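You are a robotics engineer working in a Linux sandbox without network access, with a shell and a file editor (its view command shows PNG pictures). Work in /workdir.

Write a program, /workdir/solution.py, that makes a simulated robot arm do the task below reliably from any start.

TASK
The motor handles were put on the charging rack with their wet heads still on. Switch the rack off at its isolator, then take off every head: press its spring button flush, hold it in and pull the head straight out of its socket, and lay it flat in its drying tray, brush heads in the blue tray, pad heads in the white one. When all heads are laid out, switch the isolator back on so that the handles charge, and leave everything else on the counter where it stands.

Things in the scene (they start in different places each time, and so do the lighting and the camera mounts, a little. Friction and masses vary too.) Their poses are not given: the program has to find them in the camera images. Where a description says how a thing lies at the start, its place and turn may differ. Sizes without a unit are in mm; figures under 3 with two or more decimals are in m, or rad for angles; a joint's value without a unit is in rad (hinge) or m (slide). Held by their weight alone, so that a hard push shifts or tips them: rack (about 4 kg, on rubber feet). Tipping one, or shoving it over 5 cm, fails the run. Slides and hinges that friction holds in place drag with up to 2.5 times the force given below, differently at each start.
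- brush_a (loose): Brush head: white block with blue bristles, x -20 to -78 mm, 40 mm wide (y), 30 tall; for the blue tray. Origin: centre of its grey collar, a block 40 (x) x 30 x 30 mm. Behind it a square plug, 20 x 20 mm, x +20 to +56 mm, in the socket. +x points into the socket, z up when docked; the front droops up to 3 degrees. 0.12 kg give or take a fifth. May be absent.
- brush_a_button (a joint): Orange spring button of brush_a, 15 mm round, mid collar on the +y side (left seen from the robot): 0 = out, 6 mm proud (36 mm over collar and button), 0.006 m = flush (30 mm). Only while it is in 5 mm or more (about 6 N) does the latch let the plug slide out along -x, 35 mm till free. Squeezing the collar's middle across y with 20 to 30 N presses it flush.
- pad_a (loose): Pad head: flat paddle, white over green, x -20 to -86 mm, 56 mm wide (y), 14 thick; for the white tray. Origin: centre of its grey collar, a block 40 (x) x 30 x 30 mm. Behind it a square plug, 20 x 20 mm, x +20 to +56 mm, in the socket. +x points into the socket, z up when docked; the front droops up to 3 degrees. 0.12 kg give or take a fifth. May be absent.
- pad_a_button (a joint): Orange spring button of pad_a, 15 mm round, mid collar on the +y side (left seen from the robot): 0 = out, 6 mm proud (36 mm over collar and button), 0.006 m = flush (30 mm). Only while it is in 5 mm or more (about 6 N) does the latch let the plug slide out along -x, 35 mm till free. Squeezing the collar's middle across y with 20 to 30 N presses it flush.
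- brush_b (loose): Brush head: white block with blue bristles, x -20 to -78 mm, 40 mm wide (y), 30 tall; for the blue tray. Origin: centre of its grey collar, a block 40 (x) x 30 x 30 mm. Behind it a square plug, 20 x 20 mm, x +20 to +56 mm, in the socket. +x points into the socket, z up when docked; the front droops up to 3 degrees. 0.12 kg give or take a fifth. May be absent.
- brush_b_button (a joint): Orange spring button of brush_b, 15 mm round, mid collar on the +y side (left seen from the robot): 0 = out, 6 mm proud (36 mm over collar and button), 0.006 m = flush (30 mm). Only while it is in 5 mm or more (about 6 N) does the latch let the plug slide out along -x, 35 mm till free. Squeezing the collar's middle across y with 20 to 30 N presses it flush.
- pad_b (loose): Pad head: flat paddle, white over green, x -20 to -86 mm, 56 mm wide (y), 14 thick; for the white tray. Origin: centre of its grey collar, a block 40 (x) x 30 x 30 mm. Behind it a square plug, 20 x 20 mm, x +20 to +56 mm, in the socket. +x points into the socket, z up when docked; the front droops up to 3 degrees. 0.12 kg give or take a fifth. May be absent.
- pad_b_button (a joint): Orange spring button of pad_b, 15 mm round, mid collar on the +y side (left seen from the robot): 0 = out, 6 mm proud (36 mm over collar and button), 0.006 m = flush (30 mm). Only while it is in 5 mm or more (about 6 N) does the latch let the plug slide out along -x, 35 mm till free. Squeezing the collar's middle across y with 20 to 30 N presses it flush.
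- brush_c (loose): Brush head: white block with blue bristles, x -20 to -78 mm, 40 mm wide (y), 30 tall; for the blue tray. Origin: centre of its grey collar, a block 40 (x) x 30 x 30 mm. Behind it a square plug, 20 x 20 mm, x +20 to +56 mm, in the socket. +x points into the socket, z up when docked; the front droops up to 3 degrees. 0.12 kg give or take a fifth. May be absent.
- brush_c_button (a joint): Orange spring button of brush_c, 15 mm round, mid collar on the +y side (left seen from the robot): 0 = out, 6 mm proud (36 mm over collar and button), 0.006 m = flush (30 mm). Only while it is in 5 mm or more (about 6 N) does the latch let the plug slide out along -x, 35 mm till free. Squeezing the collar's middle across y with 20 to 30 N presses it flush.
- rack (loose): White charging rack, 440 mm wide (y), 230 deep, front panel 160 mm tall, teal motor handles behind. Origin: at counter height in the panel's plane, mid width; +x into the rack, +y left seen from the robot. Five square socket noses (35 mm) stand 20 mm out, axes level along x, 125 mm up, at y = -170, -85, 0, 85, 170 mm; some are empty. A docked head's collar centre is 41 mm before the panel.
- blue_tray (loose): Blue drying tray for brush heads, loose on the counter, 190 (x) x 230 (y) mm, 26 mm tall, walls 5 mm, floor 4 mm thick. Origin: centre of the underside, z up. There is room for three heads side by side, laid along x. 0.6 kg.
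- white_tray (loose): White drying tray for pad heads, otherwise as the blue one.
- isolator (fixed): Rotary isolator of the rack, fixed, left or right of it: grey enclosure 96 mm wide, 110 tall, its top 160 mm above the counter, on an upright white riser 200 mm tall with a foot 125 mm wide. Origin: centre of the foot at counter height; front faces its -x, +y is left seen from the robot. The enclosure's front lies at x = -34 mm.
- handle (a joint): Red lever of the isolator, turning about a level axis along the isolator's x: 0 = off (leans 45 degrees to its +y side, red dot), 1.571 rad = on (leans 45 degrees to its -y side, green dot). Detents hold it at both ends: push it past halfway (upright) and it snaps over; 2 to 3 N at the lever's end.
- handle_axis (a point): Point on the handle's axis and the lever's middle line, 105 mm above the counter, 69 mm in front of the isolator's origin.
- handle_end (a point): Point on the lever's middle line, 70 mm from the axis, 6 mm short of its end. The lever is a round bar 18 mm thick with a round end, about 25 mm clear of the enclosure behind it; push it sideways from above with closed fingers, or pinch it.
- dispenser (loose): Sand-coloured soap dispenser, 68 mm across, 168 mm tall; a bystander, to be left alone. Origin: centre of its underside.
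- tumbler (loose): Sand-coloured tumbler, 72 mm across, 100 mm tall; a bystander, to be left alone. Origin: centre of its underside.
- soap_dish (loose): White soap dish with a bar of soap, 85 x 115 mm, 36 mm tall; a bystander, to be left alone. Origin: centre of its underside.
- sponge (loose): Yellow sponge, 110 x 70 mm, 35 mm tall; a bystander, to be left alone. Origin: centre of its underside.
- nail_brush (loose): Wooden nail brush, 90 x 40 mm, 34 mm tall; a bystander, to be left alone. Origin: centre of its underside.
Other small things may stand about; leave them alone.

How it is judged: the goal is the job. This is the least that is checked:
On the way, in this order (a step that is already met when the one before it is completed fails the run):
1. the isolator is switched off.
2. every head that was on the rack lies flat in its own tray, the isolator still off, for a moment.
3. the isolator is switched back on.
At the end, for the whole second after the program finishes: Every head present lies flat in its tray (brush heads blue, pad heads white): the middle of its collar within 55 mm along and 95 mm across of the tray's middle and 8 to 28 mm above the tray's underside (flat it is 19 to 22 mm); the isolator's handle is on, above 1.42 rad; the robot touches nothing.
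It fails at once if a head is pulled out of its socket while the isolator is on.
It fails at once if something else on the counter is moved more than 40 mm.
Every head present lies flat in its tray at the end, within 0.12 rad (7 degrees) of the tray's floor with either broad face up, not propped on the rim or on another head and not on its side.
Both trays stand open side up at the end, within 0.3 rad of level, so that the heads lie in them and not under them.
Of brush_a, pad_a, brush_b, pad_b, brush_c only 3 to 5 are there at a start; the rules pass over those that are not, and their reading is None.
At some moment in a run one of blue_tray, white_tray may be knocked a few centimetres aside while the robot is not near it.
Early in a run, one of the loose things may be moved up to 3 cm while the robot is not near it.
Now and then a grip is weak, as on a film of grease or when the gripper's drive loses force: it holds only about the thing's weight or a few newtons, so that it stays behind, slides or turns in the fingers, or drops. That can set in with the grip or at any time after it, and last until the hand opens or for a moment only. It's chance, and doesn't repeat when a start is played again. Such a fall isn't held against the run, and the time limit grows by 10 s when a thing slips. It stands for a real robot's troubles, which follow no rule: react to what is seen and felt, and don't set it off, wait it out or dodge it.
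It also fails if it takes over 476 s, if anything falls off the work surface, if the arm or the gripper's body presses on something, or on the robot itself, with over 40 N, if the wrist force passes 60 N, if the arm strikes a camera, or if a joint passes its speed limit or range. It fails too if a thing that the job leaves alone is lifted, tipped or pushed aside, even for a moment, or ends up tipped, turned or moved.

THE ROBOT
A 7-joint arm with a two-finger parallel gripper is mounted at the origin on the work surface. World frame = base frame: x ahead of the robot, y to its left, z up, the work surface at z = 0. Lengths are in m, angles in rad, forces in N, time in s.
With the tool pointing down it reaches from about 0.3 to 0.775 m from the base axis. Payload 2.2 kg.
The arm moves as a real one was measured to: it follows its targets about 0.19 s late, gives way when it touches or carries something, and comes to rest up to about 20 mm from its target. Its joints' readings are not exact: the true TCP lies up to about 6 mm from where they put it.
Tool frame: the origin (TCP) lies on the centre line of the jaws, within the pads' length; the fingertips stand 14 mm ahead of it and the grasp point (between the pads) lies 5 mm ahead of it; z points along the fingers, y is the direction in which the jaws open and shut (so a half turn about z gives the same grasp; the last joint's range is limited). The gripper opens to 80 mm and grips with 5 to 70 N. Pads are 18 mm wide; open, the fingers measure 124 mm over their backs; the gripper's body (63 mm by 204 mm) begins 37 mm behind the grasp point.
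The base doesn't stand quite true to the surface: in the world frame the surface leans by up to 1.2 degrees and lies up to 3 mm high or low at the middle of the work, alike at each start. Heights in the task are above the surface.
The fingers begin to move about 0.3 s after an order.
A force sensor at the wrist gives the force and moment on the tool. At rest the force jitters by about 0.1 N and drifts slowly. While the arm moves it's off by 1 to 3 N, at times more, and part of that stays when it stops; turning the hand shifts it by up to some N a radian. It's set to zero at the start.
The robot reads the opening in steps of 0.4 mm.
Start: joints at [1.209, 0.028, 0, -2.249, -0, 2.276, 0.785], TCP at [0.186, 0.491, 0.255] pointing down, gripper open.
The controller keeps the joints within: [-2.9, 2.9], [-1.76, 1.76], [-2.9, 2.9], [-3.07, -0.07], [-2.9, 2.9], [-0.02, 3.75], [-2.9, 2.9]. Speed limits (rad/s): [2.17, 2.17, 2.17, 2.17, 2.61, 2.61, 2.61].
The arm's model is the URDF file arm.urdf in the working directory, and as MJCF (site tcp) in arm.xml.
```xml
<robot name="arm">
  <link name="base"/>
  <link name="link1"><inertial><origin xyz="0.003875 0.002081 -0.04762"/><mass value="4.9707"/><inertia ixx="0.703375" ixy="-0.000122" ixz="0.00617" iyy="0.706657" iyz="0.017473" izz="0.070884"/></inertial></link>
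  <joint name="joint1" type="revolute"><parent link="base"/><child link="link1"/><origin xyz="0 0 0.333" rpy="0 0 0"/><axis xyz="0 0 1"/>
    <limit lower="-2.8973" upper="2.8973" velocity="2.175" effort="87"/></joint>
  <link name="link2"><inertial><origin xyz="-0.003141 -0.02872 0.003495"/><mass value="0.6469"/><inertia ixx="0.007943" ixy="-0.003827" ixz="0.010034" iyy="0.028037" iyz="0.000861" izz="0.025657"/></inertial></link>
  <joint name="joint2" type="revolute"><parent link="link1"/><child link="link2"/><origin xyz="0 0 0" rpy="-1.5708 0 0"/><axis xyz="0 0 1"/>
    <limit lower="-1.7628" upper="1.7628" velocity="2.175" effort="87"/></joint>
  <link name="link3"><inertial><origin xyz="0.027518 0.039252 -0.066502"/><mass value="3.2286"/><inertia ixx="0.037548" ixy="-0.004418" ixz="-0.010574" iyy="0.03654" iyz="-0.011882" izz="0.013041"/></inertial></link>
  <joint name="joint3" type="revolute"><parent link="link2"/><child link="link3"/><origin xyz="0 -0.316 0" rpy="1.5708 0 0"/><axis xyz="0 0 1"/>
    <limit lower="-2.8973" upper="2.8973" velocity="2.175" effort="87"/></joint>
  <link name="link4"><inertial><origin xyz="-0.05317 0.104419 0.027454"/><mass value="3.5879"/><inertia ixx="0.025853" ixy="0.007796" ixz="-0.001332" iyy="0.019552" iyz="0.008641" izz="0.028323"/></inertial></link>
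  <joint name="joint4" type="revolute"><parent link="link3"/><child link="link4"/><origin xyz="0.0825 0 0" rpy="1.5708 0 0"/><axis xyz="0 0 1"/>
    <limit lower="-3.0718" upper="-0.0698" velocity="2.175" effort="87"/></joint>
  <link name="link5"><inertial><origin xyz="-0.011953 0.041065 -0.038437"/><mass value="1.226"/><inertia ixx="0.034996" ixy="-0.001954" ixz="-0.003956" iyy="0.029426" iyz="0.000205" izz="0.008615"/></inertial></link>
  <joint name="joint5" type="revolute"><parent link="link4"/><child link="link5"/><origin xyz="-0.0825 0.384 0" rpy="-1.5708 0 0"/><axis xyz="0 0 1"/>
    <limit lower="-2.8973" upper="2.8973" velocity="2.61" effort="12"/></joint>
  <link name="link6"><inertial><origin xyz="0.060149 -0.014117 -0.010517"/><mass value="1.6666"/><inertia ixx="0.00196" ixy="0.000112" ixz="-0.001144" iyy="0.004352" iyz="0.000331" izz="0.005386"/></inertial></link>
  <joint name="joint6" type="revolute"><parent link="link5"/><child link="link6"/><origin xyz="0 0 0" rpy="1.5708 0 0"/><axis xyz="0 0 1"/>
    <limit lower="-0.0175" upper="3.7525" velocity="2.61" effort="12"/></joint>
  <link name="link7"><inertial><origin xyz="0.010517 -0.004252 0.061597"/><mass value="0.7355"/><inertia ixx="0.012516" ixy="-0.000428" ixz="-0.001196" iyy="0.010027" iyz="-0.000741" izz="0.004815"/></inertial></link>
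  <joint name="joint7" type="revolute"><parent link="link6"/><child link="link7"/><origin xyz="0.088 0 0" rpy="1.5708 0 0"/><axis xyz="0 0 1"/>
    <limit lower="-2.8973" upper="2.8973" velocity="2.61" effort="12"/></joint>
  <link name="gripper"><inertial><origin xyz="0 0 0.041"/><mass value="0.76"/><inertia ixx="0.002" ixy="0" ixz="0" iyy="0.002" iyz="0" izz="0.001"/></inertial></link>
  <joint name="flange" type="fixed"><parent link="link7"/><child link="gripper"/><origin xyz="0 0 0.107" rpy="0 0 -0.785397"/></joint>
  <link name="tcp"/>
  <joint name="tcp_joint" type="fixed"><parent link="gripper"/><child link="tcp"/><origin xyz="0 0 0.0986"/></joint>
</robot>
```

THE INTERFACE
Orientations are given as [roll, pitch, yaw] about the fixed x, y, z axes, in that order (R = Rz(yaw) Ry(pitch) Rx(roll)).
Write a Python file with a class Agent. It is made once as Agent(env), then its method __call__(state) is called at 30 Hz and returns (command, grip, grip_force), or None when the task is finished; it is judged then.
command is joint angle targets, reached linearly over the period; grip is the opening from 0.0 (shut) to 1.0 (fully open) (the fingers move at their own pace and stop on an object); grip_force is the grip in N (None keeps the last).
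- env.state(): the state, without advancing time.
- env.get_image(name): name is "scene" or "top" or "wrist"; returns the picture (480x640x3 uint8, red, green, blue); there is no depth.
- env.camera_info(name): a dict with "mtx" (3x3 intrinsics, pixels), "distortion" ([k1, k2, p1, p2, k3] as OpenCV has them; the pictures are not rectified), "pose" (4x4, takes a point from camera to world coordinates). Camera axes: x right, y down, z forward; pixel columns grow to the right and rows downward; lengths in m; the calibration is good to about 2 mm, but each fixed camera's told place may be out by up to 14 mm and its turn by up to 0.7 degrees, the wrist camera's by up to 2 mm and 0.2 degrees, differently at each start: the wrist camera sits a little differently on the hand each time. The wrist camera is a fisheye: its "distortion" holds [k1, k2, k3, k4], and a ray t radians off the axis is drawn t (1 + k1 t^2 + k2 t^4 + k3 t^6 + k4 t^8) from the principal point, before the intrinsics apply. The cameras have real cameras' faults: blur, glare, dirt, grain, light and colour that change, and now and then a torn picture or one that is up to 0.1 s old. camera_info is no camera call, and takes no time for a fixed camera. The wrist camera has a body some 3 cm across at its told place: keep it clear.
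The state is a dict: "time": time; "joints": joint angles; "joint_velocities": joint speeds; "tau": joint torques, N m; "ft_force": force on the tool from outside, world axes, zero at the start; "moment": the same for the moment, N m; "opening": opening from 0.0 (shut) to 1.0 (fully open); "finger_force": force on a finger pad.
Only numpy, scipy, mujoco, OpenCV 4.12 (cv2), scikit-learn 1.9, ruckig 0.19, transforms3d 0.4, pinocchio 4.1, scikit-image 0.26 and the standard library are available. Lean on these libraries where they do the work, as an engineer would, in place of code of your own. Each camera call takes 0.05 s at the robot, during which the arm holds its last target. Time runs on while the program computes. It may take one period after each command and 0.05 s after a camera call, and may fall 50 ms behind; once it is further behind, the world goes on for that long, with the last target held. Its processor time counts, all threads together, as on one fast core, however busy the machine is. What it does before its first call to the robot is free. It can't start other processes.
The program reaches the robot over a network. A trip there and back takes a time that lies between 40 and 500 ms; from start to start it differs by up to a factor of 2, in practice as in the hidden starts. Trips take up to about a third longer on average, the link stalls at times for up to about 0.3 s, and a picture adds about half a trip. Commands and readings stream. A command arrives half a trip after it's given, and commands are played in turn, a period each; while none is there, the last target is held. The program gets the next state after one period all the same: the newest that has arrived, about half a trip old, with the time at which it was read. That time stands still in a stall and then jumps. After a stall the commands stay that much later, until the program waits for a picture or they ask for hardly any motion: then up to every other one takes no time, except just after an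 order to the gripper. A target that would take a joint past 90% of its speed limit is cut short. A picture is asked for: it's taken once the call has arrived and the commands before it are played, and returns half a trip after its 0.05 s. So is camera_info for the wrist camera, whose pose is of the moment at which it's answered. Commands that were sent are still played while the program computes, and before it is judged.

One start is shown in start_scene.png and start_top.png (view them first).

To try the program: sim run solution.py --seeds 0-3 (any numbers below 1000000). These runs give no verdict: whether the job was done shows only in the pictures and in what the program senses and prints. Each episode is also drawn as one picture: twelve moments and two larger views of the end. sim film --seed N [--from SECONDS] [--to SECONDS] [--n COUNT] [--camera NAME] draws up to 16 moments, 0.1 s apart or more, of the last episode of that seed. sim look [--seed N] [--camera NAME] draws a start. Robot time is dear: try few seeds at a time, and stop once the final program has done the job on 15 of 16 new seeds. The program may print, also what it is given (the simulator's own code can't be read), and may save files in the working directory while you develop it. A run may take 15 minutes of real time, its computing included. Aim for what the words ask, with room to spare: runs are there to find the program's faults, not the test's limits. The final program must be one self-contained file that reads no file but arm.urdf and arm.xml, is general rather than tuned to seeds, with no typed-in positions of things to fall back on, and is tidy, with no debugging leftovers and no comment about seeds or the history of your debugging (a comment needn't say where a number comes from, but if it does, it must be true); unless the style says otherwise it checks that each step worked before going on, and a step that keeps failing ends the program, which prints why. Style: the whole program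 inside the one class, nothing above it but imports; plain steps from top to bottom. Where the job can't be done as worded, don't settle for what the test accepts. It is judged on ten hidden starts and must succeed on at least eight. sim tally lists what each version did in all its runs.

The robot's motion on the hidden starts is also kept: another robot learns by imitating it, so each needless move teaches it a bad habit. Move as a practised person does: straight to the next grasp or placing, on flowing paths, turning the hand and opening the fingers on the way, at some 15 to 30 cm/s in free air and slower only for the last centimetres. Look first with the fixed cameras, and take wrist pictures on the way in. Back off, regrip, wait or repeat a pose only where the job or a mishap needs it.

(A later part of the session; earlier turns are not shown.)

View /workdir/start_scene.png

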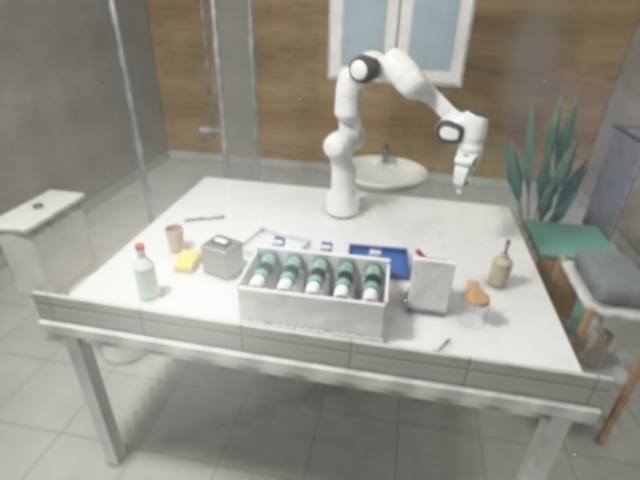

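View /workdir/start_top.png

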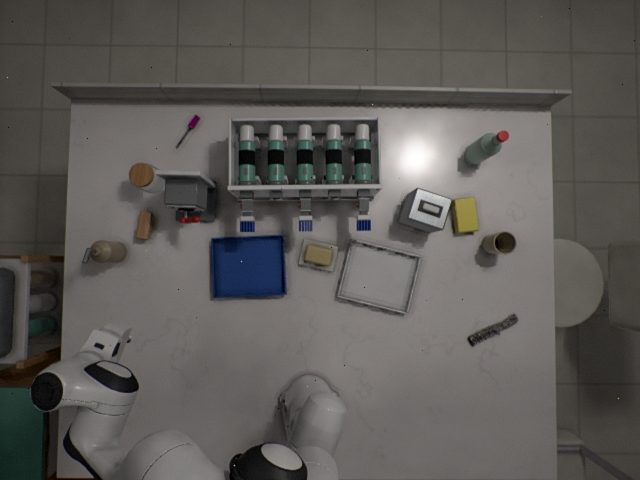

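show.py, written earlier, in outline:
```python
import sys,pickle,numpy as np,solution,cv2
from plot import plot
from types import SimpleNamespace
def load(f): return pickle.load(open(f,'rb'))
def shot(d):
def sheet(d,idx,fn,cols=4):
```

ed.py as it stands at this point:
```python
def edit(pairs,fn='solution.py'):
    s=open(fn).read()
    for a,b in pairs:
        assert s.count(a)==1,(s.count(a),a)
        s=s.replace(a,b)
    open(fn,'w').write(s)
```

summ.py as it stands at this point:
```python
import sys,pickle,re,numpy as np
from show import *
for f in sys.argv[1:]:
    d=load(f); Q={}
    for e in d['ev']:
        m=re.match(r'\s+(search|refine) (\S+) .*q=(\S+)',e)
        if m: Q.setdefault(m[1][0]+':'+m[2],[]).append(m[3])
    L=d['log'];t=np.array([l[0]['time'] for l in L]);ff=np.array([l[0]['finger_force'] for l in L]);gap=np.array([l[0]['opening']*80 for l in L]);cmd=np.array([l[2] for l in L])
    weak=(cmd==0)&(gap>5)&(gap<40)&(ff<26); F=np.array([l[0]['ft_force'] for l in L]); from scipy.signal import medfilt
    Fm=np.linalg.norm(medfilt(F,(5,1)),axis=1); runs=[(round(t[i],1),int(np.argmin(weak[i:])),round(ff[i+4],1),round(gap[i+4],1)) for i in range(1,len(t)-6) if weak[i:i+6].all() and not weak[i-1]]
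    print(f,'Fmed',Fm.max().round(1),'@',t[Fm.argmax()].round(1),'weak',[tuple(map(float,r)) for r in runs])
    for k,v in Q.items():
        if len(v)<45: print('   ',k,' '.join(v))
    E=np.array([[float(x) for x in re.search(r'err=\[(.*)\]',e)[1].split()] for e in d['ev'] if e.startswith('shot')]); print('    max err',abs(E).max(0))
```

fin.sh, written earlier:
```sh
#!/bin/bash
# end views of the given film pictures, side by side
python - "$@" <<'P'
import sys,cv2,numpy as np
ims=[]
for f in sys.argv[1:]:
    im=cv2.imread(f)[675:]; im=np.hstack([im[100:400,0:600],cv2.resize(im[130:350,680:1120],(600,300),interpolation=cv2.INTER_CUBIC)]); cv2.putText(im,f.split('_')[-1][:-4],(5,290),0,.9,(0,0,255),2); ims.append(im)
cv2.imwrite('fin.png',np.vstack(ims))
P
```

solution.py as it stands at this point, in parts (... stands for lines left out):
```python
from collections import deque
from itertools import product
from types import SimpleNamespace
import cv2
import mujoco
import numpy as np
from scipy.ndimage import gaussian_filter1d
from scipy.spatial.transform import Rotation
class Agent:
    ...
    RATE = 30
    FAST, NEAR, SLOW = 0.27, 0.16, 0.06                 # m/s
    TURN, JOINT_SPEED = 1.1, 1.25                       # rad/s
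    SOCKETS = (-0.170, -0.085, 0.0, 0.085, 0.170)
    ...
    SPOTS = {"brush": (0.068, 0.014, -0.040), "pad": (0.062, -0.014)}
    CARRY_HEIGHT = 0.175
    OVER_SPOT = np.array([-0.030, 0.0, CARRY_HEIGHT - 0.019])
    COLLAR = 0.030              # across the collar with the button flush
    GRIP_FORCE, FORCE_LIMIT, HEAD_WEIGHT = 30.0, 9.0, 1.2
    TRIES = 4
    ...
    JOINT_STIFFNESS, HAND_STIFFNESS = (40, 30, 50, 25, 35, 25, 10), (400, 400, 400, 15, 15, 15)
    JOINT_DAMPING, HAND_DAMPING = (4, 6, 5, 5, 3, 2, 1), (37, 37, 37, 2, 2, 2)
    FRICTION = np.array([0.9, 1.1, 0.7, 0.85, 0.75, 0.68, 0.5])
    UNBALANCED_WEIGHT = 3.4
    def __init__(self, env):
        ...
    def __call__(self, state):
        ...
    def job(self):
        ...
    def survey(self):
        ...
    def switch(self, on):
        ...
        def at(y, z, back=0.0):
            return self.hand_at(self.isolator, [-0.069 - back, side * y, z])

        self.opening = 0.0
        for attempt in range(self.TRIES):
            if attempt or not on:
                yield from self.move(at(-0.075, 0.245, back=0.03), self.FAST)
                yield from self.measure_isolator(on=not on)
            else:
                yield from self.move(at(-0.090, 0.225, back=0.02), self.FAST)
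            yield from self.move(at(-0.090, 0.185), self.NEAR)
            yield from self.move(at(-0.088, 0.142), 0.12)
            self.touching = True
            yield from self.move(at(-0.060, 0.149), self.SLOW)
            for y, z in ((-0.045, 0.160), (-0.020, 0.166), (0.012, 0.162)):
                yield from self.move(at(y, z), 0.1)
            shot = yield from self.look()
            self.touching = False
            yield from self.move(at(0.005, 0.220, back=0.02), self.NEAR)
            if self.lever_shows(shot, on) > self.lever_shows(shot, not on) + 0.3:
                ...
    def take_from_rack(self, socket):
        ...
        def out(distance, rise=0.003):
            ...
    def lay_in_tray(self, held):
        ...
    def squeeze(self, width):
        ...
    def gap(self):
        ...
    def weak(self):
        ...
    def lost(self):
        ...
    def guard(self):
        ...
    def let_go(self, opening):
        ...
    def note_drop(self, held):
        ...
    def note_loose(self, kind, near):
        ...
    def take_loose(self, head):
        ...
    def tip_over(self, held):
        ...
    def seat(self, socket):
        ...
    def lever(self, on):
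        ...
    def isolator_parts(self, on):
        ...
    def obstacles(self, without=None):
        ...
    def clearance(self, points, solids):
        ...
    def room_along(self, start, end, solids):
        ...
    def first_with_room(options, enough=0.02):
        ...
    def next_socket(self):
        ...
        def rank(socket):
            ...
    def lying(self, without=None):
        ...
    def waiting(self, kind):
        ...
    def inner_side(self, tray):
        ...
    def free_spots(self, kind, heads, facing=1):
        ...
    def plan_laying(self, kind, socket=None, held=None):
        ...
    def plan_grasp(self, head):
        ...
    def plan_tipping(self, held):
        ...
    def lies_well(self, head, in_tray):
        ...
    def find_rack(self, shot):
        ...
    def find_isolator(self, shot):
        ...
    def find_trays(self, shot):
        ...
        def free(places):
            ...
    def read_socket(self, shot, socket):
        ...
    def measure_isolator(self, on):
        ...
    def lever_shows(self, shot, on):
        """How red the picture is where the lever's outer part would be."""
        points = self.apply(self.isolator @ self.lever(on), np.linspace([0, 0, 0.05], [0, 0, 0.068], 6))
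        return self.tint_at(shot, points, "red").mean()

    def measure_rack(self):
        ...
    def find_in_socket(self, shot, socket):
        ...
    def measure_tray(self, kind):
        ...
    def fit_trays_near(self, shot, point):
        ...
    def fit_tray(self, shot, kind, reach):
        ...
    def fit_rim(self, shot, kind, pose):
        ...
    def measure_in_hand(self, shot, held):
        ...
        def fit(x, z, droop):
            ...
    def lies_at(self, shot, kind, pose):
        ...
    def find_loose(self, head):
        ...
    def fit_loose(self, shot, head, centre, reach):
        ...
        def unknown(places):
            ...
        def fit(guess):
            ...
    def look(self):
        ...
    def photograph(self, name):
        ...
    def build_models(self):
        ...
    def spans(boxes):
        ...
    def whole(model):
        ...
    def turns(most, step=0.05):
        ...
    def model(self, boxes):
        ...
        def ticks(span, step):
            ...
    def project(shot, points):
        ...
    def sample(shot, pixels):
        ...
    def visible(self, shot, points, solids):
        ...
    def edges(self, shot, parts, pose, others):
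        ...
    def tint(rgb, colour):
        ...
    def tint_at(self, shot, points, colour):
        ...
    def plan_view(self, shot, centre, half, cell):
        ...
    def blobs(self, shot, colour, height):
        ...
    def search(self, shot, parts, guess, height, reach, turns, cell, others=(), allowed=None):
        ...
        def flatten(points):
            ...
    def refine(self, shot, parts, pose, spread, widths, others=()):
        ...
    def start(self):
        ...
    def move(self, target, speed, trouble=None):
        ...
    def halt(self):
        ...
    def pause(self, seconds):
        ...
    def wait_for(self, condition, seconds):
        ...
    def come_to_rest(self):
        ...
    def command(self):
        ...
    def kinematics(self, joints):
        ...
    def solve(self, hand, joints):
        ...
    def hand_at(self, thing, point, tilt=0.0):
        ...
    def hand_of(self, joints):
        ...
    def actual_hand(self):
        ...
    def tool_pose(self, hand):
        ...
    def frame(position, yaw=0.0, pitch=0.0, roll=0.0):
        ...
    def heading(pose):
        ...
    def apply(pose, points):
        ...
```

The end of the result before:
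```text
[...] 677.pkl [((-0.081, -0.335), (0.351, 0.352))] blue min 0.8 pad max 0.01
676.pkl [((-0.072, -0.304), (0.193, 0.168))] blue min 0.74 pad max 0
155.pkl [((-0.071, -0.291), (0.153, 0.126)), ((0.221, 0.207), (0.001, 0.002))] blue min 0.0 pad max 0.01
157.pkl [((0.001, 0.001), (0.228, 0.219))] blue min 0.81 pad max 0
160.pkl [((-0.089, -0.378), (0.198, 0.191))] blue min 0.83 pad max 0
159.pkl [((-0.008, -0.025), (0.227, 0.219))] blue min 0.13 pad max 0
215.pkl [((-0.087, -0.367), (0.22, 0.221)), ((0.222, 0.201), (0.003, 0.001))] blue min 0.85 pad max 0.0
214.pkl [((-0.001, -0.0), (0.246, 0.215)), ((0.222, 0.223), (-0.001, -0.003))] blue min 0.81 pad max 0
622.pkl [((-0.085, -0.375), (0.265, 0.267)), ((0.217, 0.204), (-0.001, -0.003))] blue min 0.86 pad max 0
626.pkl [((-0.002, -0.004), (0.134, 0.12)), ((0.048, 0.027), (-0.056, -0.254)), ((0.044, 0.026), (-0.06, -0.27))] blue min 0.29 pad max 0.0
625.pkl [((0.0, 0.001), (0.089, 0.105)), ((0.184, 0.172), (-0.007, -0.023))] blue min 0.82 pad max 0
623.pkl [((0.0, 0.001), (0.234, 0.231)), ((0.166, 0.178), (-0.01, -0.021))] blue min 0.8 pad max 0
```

```bash
cd /workdir && python - <<'P'
from show import *
import glob
R=[]
for f in sorted(glob.glob('data/r_*'))[1:]:
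    d=load(f)
    if any(s['loose'] for s in d['shots']): continue
    for e in d['ev']:
        if e.startswith('shot'):
            i=int(e.split()[1]); s=shot(d['shots'][i])
            if ('by measure_rack' in e or i==0):
                W=d['shots'][i+1]['world']; A.rack=W['rack']
                for k,kind in (d['shots'][i]['world']['docked'] if i else W['docked']).items():
                    dist=abs((s.pose-A.rack)[:3,3]@A.rack[:3,1]-A.SOCKETS[k])
                    if i==0 or dist<.22:
                        fr=A.apply(A.rack@A.seat(k),[(x, y, 0.005) for x in (-0.052, -0.060, -0.068) for y in np.linspace(-0.012, 0.012, 5)])
                        fr=fr[A.visible(s,fr,[])]
                        if len(fr)<4: continue
                        rgb=A.sample(s,A.project(s,fr)[None])[0]; r,g,b=rgb.T/(rgb.sum(1)+.1)
                        R.append((kind,i==0,round(float(np.mean(b-np.maximum(r,g))),3),round(float(A.tint_at(s,fr,'blue').mean()),2),round(float(rgb.mean()),2),round(dist,2),f[-7:-4],i))
for top in (1,0):
    B=sorted([r for r in R if r[0]=='brush' and r[1]==top],key=lambda r:r[2]);P=sorted([r for r in R if r[0]=='pad' and r[1]==top],key=lambda r:-r[2])
    print(len(B),len(P)); [print(r) for r in B[:6]+P[:4]]; print('bright brush max',max(r[4] for r in B),'pad min',min(r[4] for r in P))
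P
```

```text
Traceback (most recent call last):
  File "<stdin>", line 6, in <module>
  File "<stdin>", line 6, in <genexpr>
KeyError: 'loose'
```

```bash
cd /workdir && cat > blue.py <<'P'
from show import *
import glob
R=[]
for f in sorted(glob.glob('data/r_*'))[1:]:
    d=load(f)
    for e in d['ev']:
        if e.startswith('shot'):
            i=int(e.split()[1]); s=shot(d['shots'][i])
            if ('by measure_rack' in e or i==0):
                W=d['shots'][i+1]['world']; A.rack=W['rack']
                for k,kind in (d['shots'][i]['world']['docked'] if i else W['docked']).items():
                    dist=abs((s.pose-A.rack)[:3,3]@A.rack[:3,1]-A.SOCKETS[k])
                    if (i==0 or dist<.22) and k in W['docked']:
                        fr=A.apply(A.rack@A.seat(k),[(x, y, 0.005) for x in (-0.052, -0.060, -0.068) for y in np.linspace(-0.012, 0.012, 5)])
                        fr=fr[A.visible(s,fr,[])]
                        if len(fr)<4: continue
                        rgb=A.sample(s,A.project(s,fr)[None])[0]; r,g,b=rgb.T/(rgb.sum(1)+.1)
                        R.append((kind,i==0,round(float(np.mean(b-np.maximum(r,g))),3),round(float(A.tint_at(s,fr,'blue').mean()),2),round(float(rgb.mean()),2),round(dist,2),f[-7:-4],i))
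for top in (1,0):
    B=sorted([r for r in R if r[0]=='brush' and r[1]==top],key=lambda r:r[2]);P=sorted([r for r in R if r[0]=='pad' and r[1]==top],key=lambda r:-r[2])
    print(len(B),len(P)); [print(r) for r in B[:7]+P[:4]]; print('bright brush max',sorted(r[4] for r in B)[-4:],'pad min',sorted(r[4] for r in P)[:4])
P
python blue.py
```

```text
41 27
('brush', True, 0.101, 0.88, 0.71, np.float64(0.05), '732', 0)
('brush', True, 0.106, 0.92, 0.7, np.float64(0.04), '732', 0)
('brush', True, 0.131, 1.0, 0.62, np.float64(0.03), '157', 0)
('brush', True, 0.131, 1.0, 0.62, np.float64(0.03), '214', 0)
('brush', True, 0.131, 0.84, 0.51, np.float64(0.06), '625', 0)
('brush', True, 0.143, 0.98, 0.47, np.float64(0.03), '625', 0)
('brush', True, 0.149, 1.0, 0.56, np.float64(0.05), '623', 0)
('pad', True, 0.014, 0.0, 1.08, np.float64(0.03), '159', 0)
('pad', True, 0.014, 0.0, 0.97, np.float64(0.29), '159', 0)
('pad', True, 0.009, 0.0, 0.94, np.float64(0.18), '734', 0)
('pad', True, 0.009, 0.0, 1.14, np.float64(0.07), '734', 0)
bright brush max [0.62, 0.62, 0.7, 0.71] pad min [0.84, 0.86, 0.89, 0.89]
80 32
('brush', False, 0.087, 0.83, 0.71, np.float64(0.19), '626', 6)
('brush', False, 0.098, 0.68, 0.53, np.float64(0.01), '155', 3)
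('brush', False, 0.101, 0.86, 0.59, np.float64(0.07), '155', 20)
('brush', False, 0.11, 0.81, 0.52, np.float64(0.02), '155', 7)
('brush', False, 0.12, 0.84, 0.51, np.float64(0.07), '625', 6)
('brush', False, 0.124, 0.99, 0.39, np.float64(0.1), '155', 4)
('brush', False, 0.125, 1.0, 0.42, np.float64(0.1), '155', 17)
('pad', False, 0.004, 0.0, 1.26, np.float64(0.1), '734', 3)
('pad', False, 0.004, 0.0, 1.07, np.float64(0.19), '622', 3)
('pad', False, 0.004, 0.0, 1.15, np.float64(0.1), '623', 6)
('pad', False, 0.004, 0.0, 0.85, np.float64(0.15), '623', 9)
bright brush max [0.59, 0.59, 0.61, 0.71] pad min [0.57, 0.76, 0.8, 0.81]
```

```bash
cd /workdir && python - <<'P'
from ed import edit
edit([
("if self.lever_shows(shot, on) > self.lever_shows(shot, not on) + 0.3:","if self.lever_shows(shot, on) > self.lever_shows(shot, not on) + 0.015:"),
('''        """How red the picture is where the lever's outer part would be."""
''','''        """How red the picture is where the lever's outer part would be; under glare that is only faintly."""
'''),
('''        return self.tint_at(shot, points, "red").mean()
''','''        rgb = self.sample(shot, self.project(shot, points)[None])[0]
        r, g, b = rgb.T / (rgb.sum(1) + 0.1)
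        return max(np.median(r - g - np.maximum(g - b, 0)), 0)
'''),
],'solution.py')
P
python - <<'P'
from show import *
import glob
for f in sorted(glob.glob('data/r_*')):
    d=load(f); out=[]
    for e in d['ev']:
        if e.startswith('shot') and 'by switch' in e:
            i=int(e.split()[1]); s=shot(d['shots'][i]); A.isolator=d['shots'][i]['world']['isolator']; out.append(round(float(A.lever_shows(s,True)-A.lever_shows(s,False)),3))
    print(out,end=' ')
P
sim run solution.py --seeds 104-107 | tee out.txt; ./fin.sh $(grep -o '/workdir/pics.*' out.txt); sim tally | tail -2
```

View /workdir/fin.png

```text
[-0.164, 0.22] [-0.125, 0.191] [-0.206, 0.219] [-0.314, 0.297] [-0.217, 0.19] [-0.351] [-0.193] [-0.153, 0.22] [-0.227] [-0.198] [-0.227] [-0.22, 0.219] [-0.246, 0.222] [-0.265, 0.217] [-0.134, 0.048, 0.044, 0.047, 0.049] [-0.088, 0.184] [-0.234, 0.166] seed 104: ran (65.39 s, 0.85 s of it while the program computed)
  peaks (forces smoothed over 0.04 s; joint_speed as a share of its limit): {'wrist_N': 11.83, 'joint_speed': 0.4}
  printed:
    The grip is weak; gripping again.
    The grip is weak; gripping again.
    Done. Heads laid out: brush, pad, pad, brush
seed 105: ran (65.97 s, 0.66 s of it while the program computed)
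  peaks (forces smoothed over 0.04 s; joint_speed as a share of its limit): {'wrist_N': 11.76, 'joint_speed': 0.42}
  printed:
    Done. Heads laid out: brush, brush, brush, pad
seed 106: ran (65.08 s, 0.86 s of it while the program computed)
  peaks (forces smoothed over 0.04 s; joint_speed as a share of its limit): {'wrist_N': 11.62, 'joint_speed': 0.53}
  printed:
    Done. Heads laid out: pad, pad, brush, brush, brush
seed 107: ran (50.34 s, 0.82 s of it while the program computed)
  peaks (forces smoothed over 0.04 s; joint_speed as a share of its limit): {'wrist_N': 8.4, 'joint_speed': 0.47}
  printed:
    Done. Heads laid out: brush, brush, pad
seed 104 drawn, picture: /workdir/pics/film_24_104.png
seed 105 drawn, picture: /workdir/pics/film_24_105.png
seed 106 drawn, picture: /workdir/pics/film_24_106.png
seed 107 drawn, picture: /workdir/pics/film_24_107.png
4 run
version 8, dev.py: 4 runs, on seeds 100-103; peak wrist force 12 N, highest fall 0 mm, largest shift of a thing to be left alone 0 mm
version 9, solution.py as it stands: 4 runs, on seeds 104-107; peak wrist force 12 N, highest fall 0 mm, largest shift of a thing to be left alone 0 mm
```

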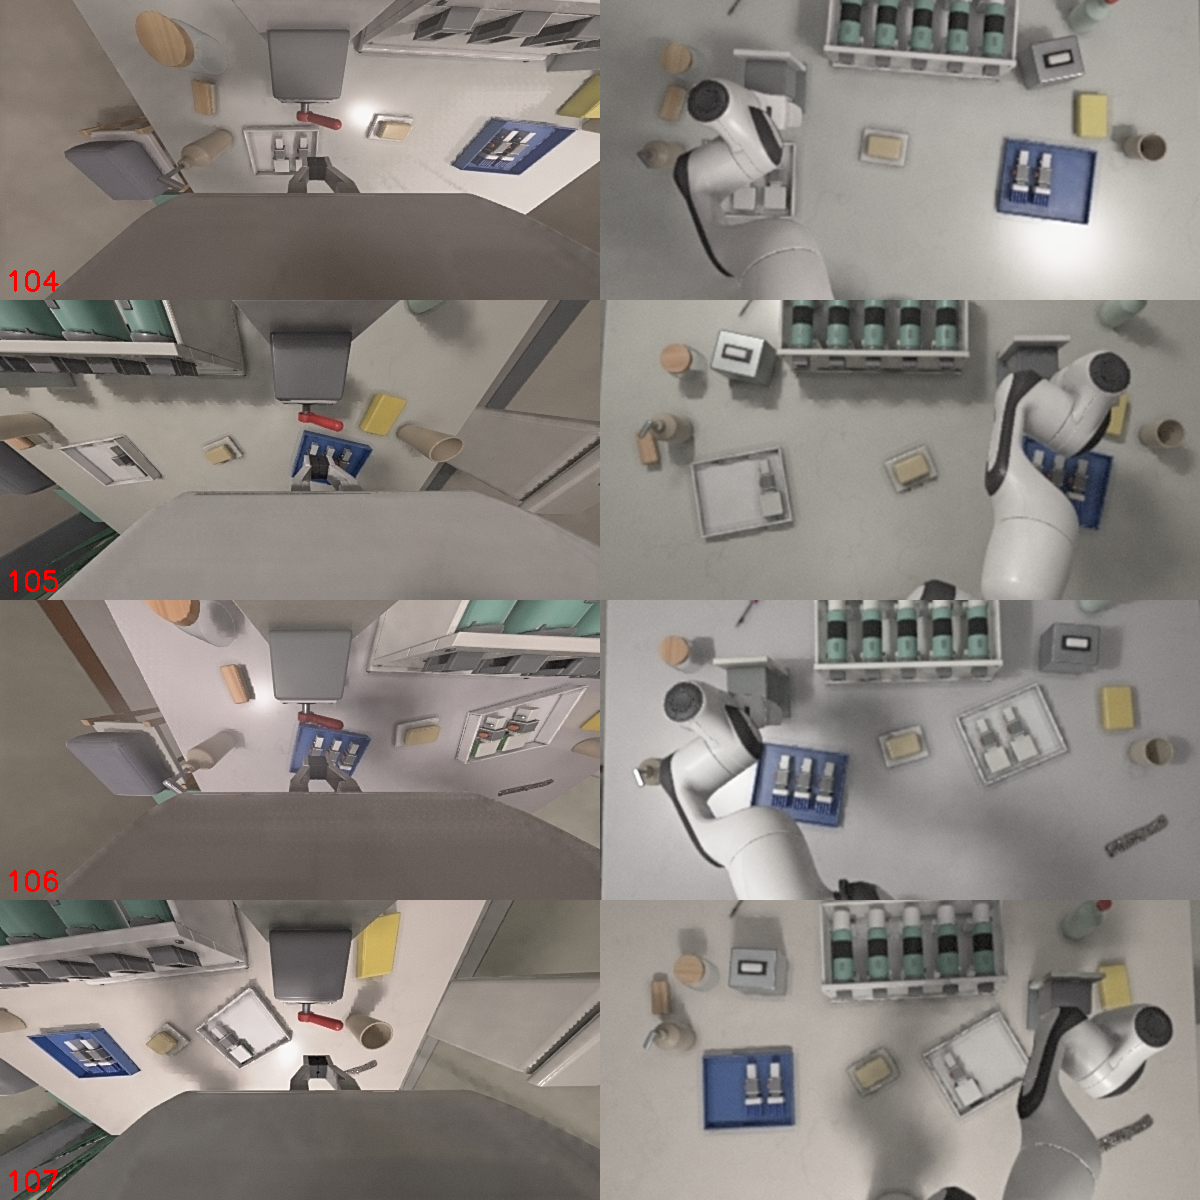

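```bash
cd /workdir && sim run solution.py --seeds 108-111 | tee out.txt; ./fin.sh $(grep -o '/workdir/pics.*' out.txt); sim tally | tail -1
```

View /workdir/fin.png

```text
seed 108: ran (68.69 s, 0.72 s of it while the program computed)
  peaks (forces smoothed over 0.04 s; joint_speed as a share of its limit): {'wrist_N': 10.91, 'joint_speed': 0.46}
  printed:
    Done. Heads laid out: brush, pad, brush, pad, brush
seed 109: ran (76.88 s, 0.8 s of it while the program computed)
  peaks (forces smoothed over 0.04 s; joint_speed as a share of its limit): {'wrist_N': 9.62, 'joint_speed': 0.53}
  printed:
    The grip is weak; gripping again.
    Done. Heads laid out: brush, brush, pad, brush, pad
seed 110: ran (74.88 s, 0.9 s of it while the program computed)
  peaks (forces smoothed over 0.04 s; joint_speed as a share of its limit): {'wrist_N': 14.49, 'joint_speed': 0.41}
  printed:
    Done. Heads laid out: brush, brush, pad, pad, brush
seed 111: ran (55.83 s, 0.71 s of it while the program computed)
  peaks (forces smoothed over 0.04 s; joint_speed as a share of its limit): {'wrist_N': 12.93, 'joint_speed': 0.54}
  printed:
    Done. Heads laid out: brush, brush, pad, pad
seed 108 drawn, picture: /workdir/pics/film_28_108.png
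seed 109 drawn, picture: /workdir/pics/film_28_109.png
seed 110 drawn, picture: /workdir/pics/film_28_110.png
seed 111 drawn, picture: /workdir/pics/film_28_111.png
4 run
version 9, solution.py as it stands: 8 runs, on seeds 104-111; peak wrist force 14 N, highest fall 1 mm, largest shift of a thing to be left alone 0 mm
```

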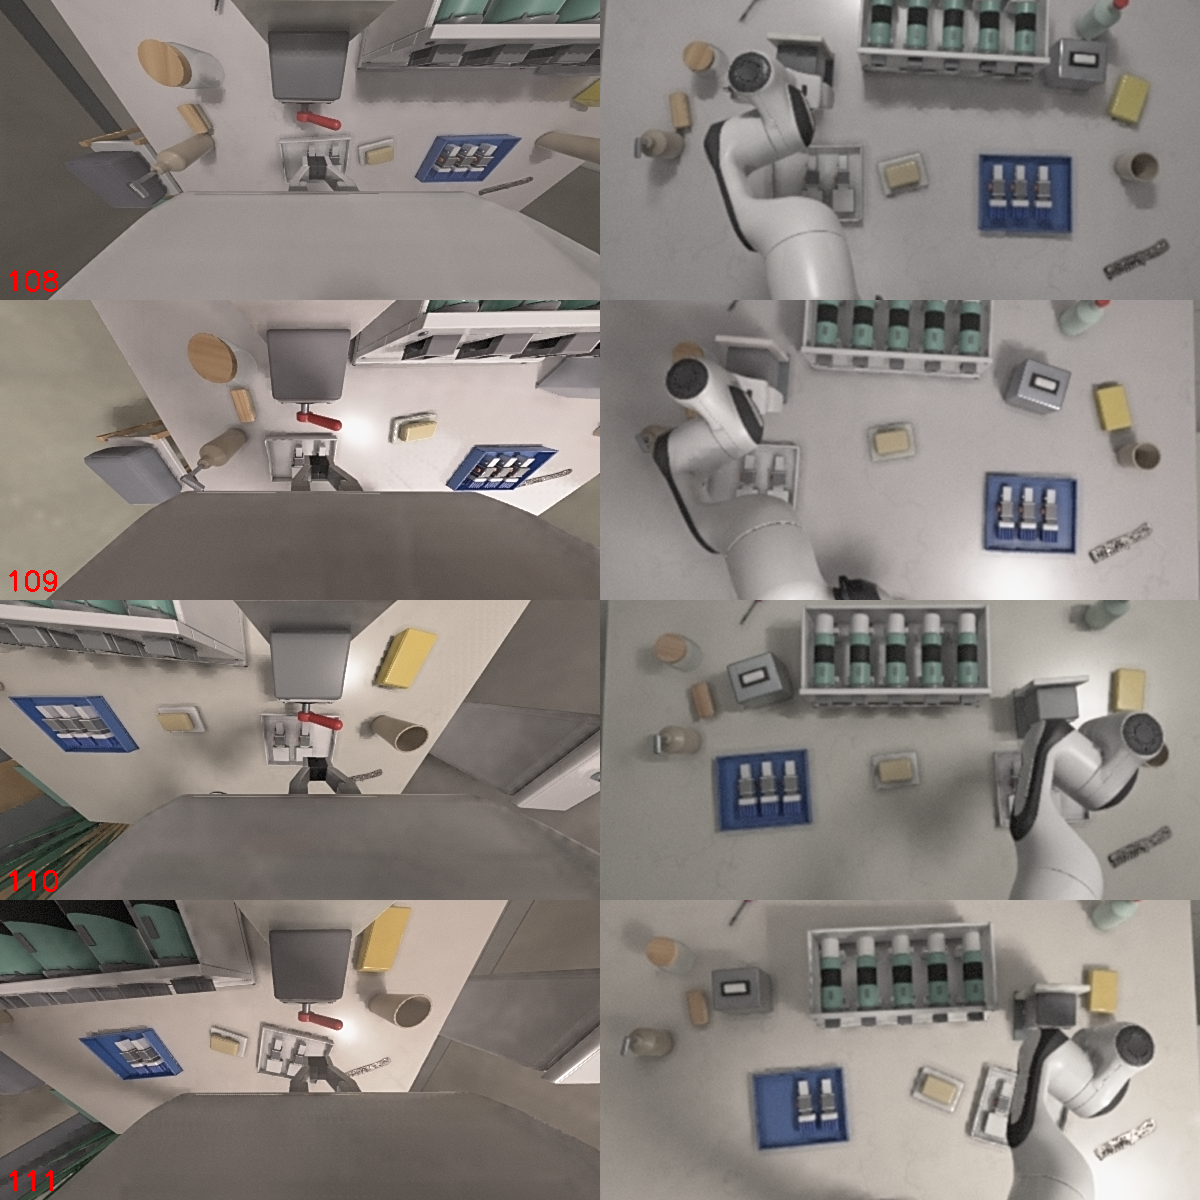

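```bash
cd /workdir && sim run solution.py --seeds 112-115 | tee out.txt; ./fin.sh $(grep -o '/workdir/pics.*' out.txt); sim tally | tail -1
```

View /workdir/fin.png

```text
seed 112: ran (68.61 s, 1.22 s of it while the program computed)
  peaks (forces smoothed over 0.04 s; joint_speed as a share of its limit): {'wrist_N': 9.48, 'joint_speed': 0.49}
  printed:
    Done. Heads laid out: pad, brush, brush, brush, pad
seed 113: ran (38.6 s, 0.54 s of it while the program computed)
  peaks (forces smoothed over 0.04 s; joint_speed as a share of its limit): {'wrist_N': 7.04, 'joint_speed': 0.42}
  printed:
    The grip is weak; gripping again.
    Stopped: no room is left in the pad heads' tray
seed 114: ran (59.52 s, 0.93 s of it while the program computed)
  peaks (forces smoothed over 0.04 s; joint_speed as a share of its limit): {'wrist_N': 8.95, 'joint_speed': 0.55}
  printed:
    The grip is weak; gripping again.
    Done. Heads laid out: brush, pad, pad, brush
seed 115: ran (58.53 s, 0.62 s of it while the program computed)
  peaks (forces smoothed over 0.04 s; joint_speed as a share of its limit): {'wrist_N': 12.81, 'joint_speed': 0.51}
  printed:
    Done. Heads laid out: pad, brush, brush, pad
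seed 112 drawn, picture: /workdir/pics/film_32_112.png
seed 113 drawn, picture: /workdir/pics/film_32_113.png
seed 114 drawn, picture: /workdir/pics/film_32_114.png
seed 115 drawn, picture: /workdir/pics/film_32_115.png
4 run
version 9, solution.py as it stands: 12 runs, on seeds 104-115; peak wrist force 14 N, highest fall 1 mm, largest shift of a thing to be left alone 0 mm
```

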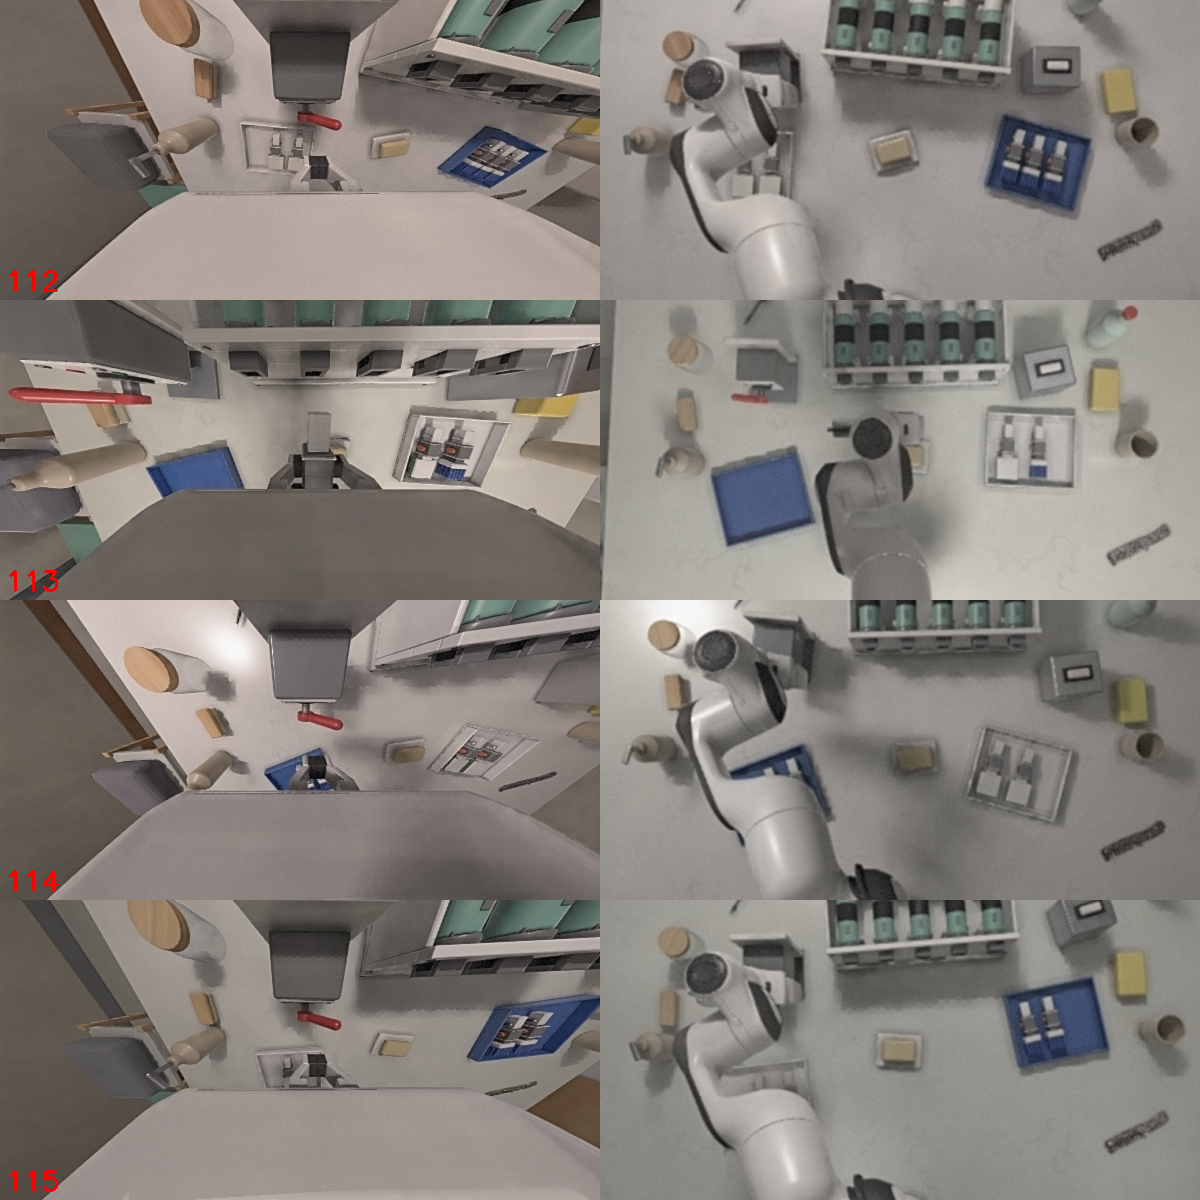

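```bash
cd /workdir && sim run dev.py --seeds 113 | tee out.txt; f=$(grep -o '/workdir/data/r_.*' out.txt); python summ.py $f; python show.py $f; python - $f <<'P'
from show import *
d=load(sys.argv[1])
for s in d['shots']: print(s['world'].get('docked'))
P
```

View /workdir/m2.png

```text
seed 113: ran (36.52 s, 0.51 s of it while the program computed)
  peaks (forces smoothed over 0.04 s; joint_speed as a share of its limit): {'wrist_N': 6.85, 'joint_speed': 0.43}
  printed:
    Stopped: no room is left in the pad heads' tray
    /workdir/data/r_22519015_212.pkl
seed 113 drawn, picture: /workdir/pics/film_33_113.png
1 run
/workdir/data/r_22519015_212.pkl Fmed 7.4 @ 5.6 weak [(2.0, 11.0, 0.0, 25.6)]
    s:find_rack 0.71
    r:find_rack 0.87
    s:find_isolator 0.72 0.29
    s:find_trays 1.05 0.70
    s:read_socket -0.05 0.56 0.02 0.43 0.36 -0.02 0.37 -0.02 0.23 0.00 0.38 0.30
    s:measure_isolator 0.57
    r:measure_isolator 0.63
    s:measure_rack 0.56 0.67 0.66
    r:measure_rack 0.70 0.74 0.69
    s:fit_tray 0.43 0.46
    r:fit 0.72 0.68
    r:lies_at 0.57 0.54
    max err [1.142 0.979 0.791 2.044 2.293 3.731]
{}
{1: 'brush', 3: 'pad', 4: 'pad'}
{1: 'brush', 3: 'pad', 4: 'pad'}
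{1: 'brush', 3: 'pad', 4: 'pad'}
{1: 'brush', 3: 'pad'}
{1: 'brush', 3: 'pad'}
{1: 'brush', 3: 'pad'}
{3: 'pad'}
{3: 'pad'}
{3: 'pad'}
```

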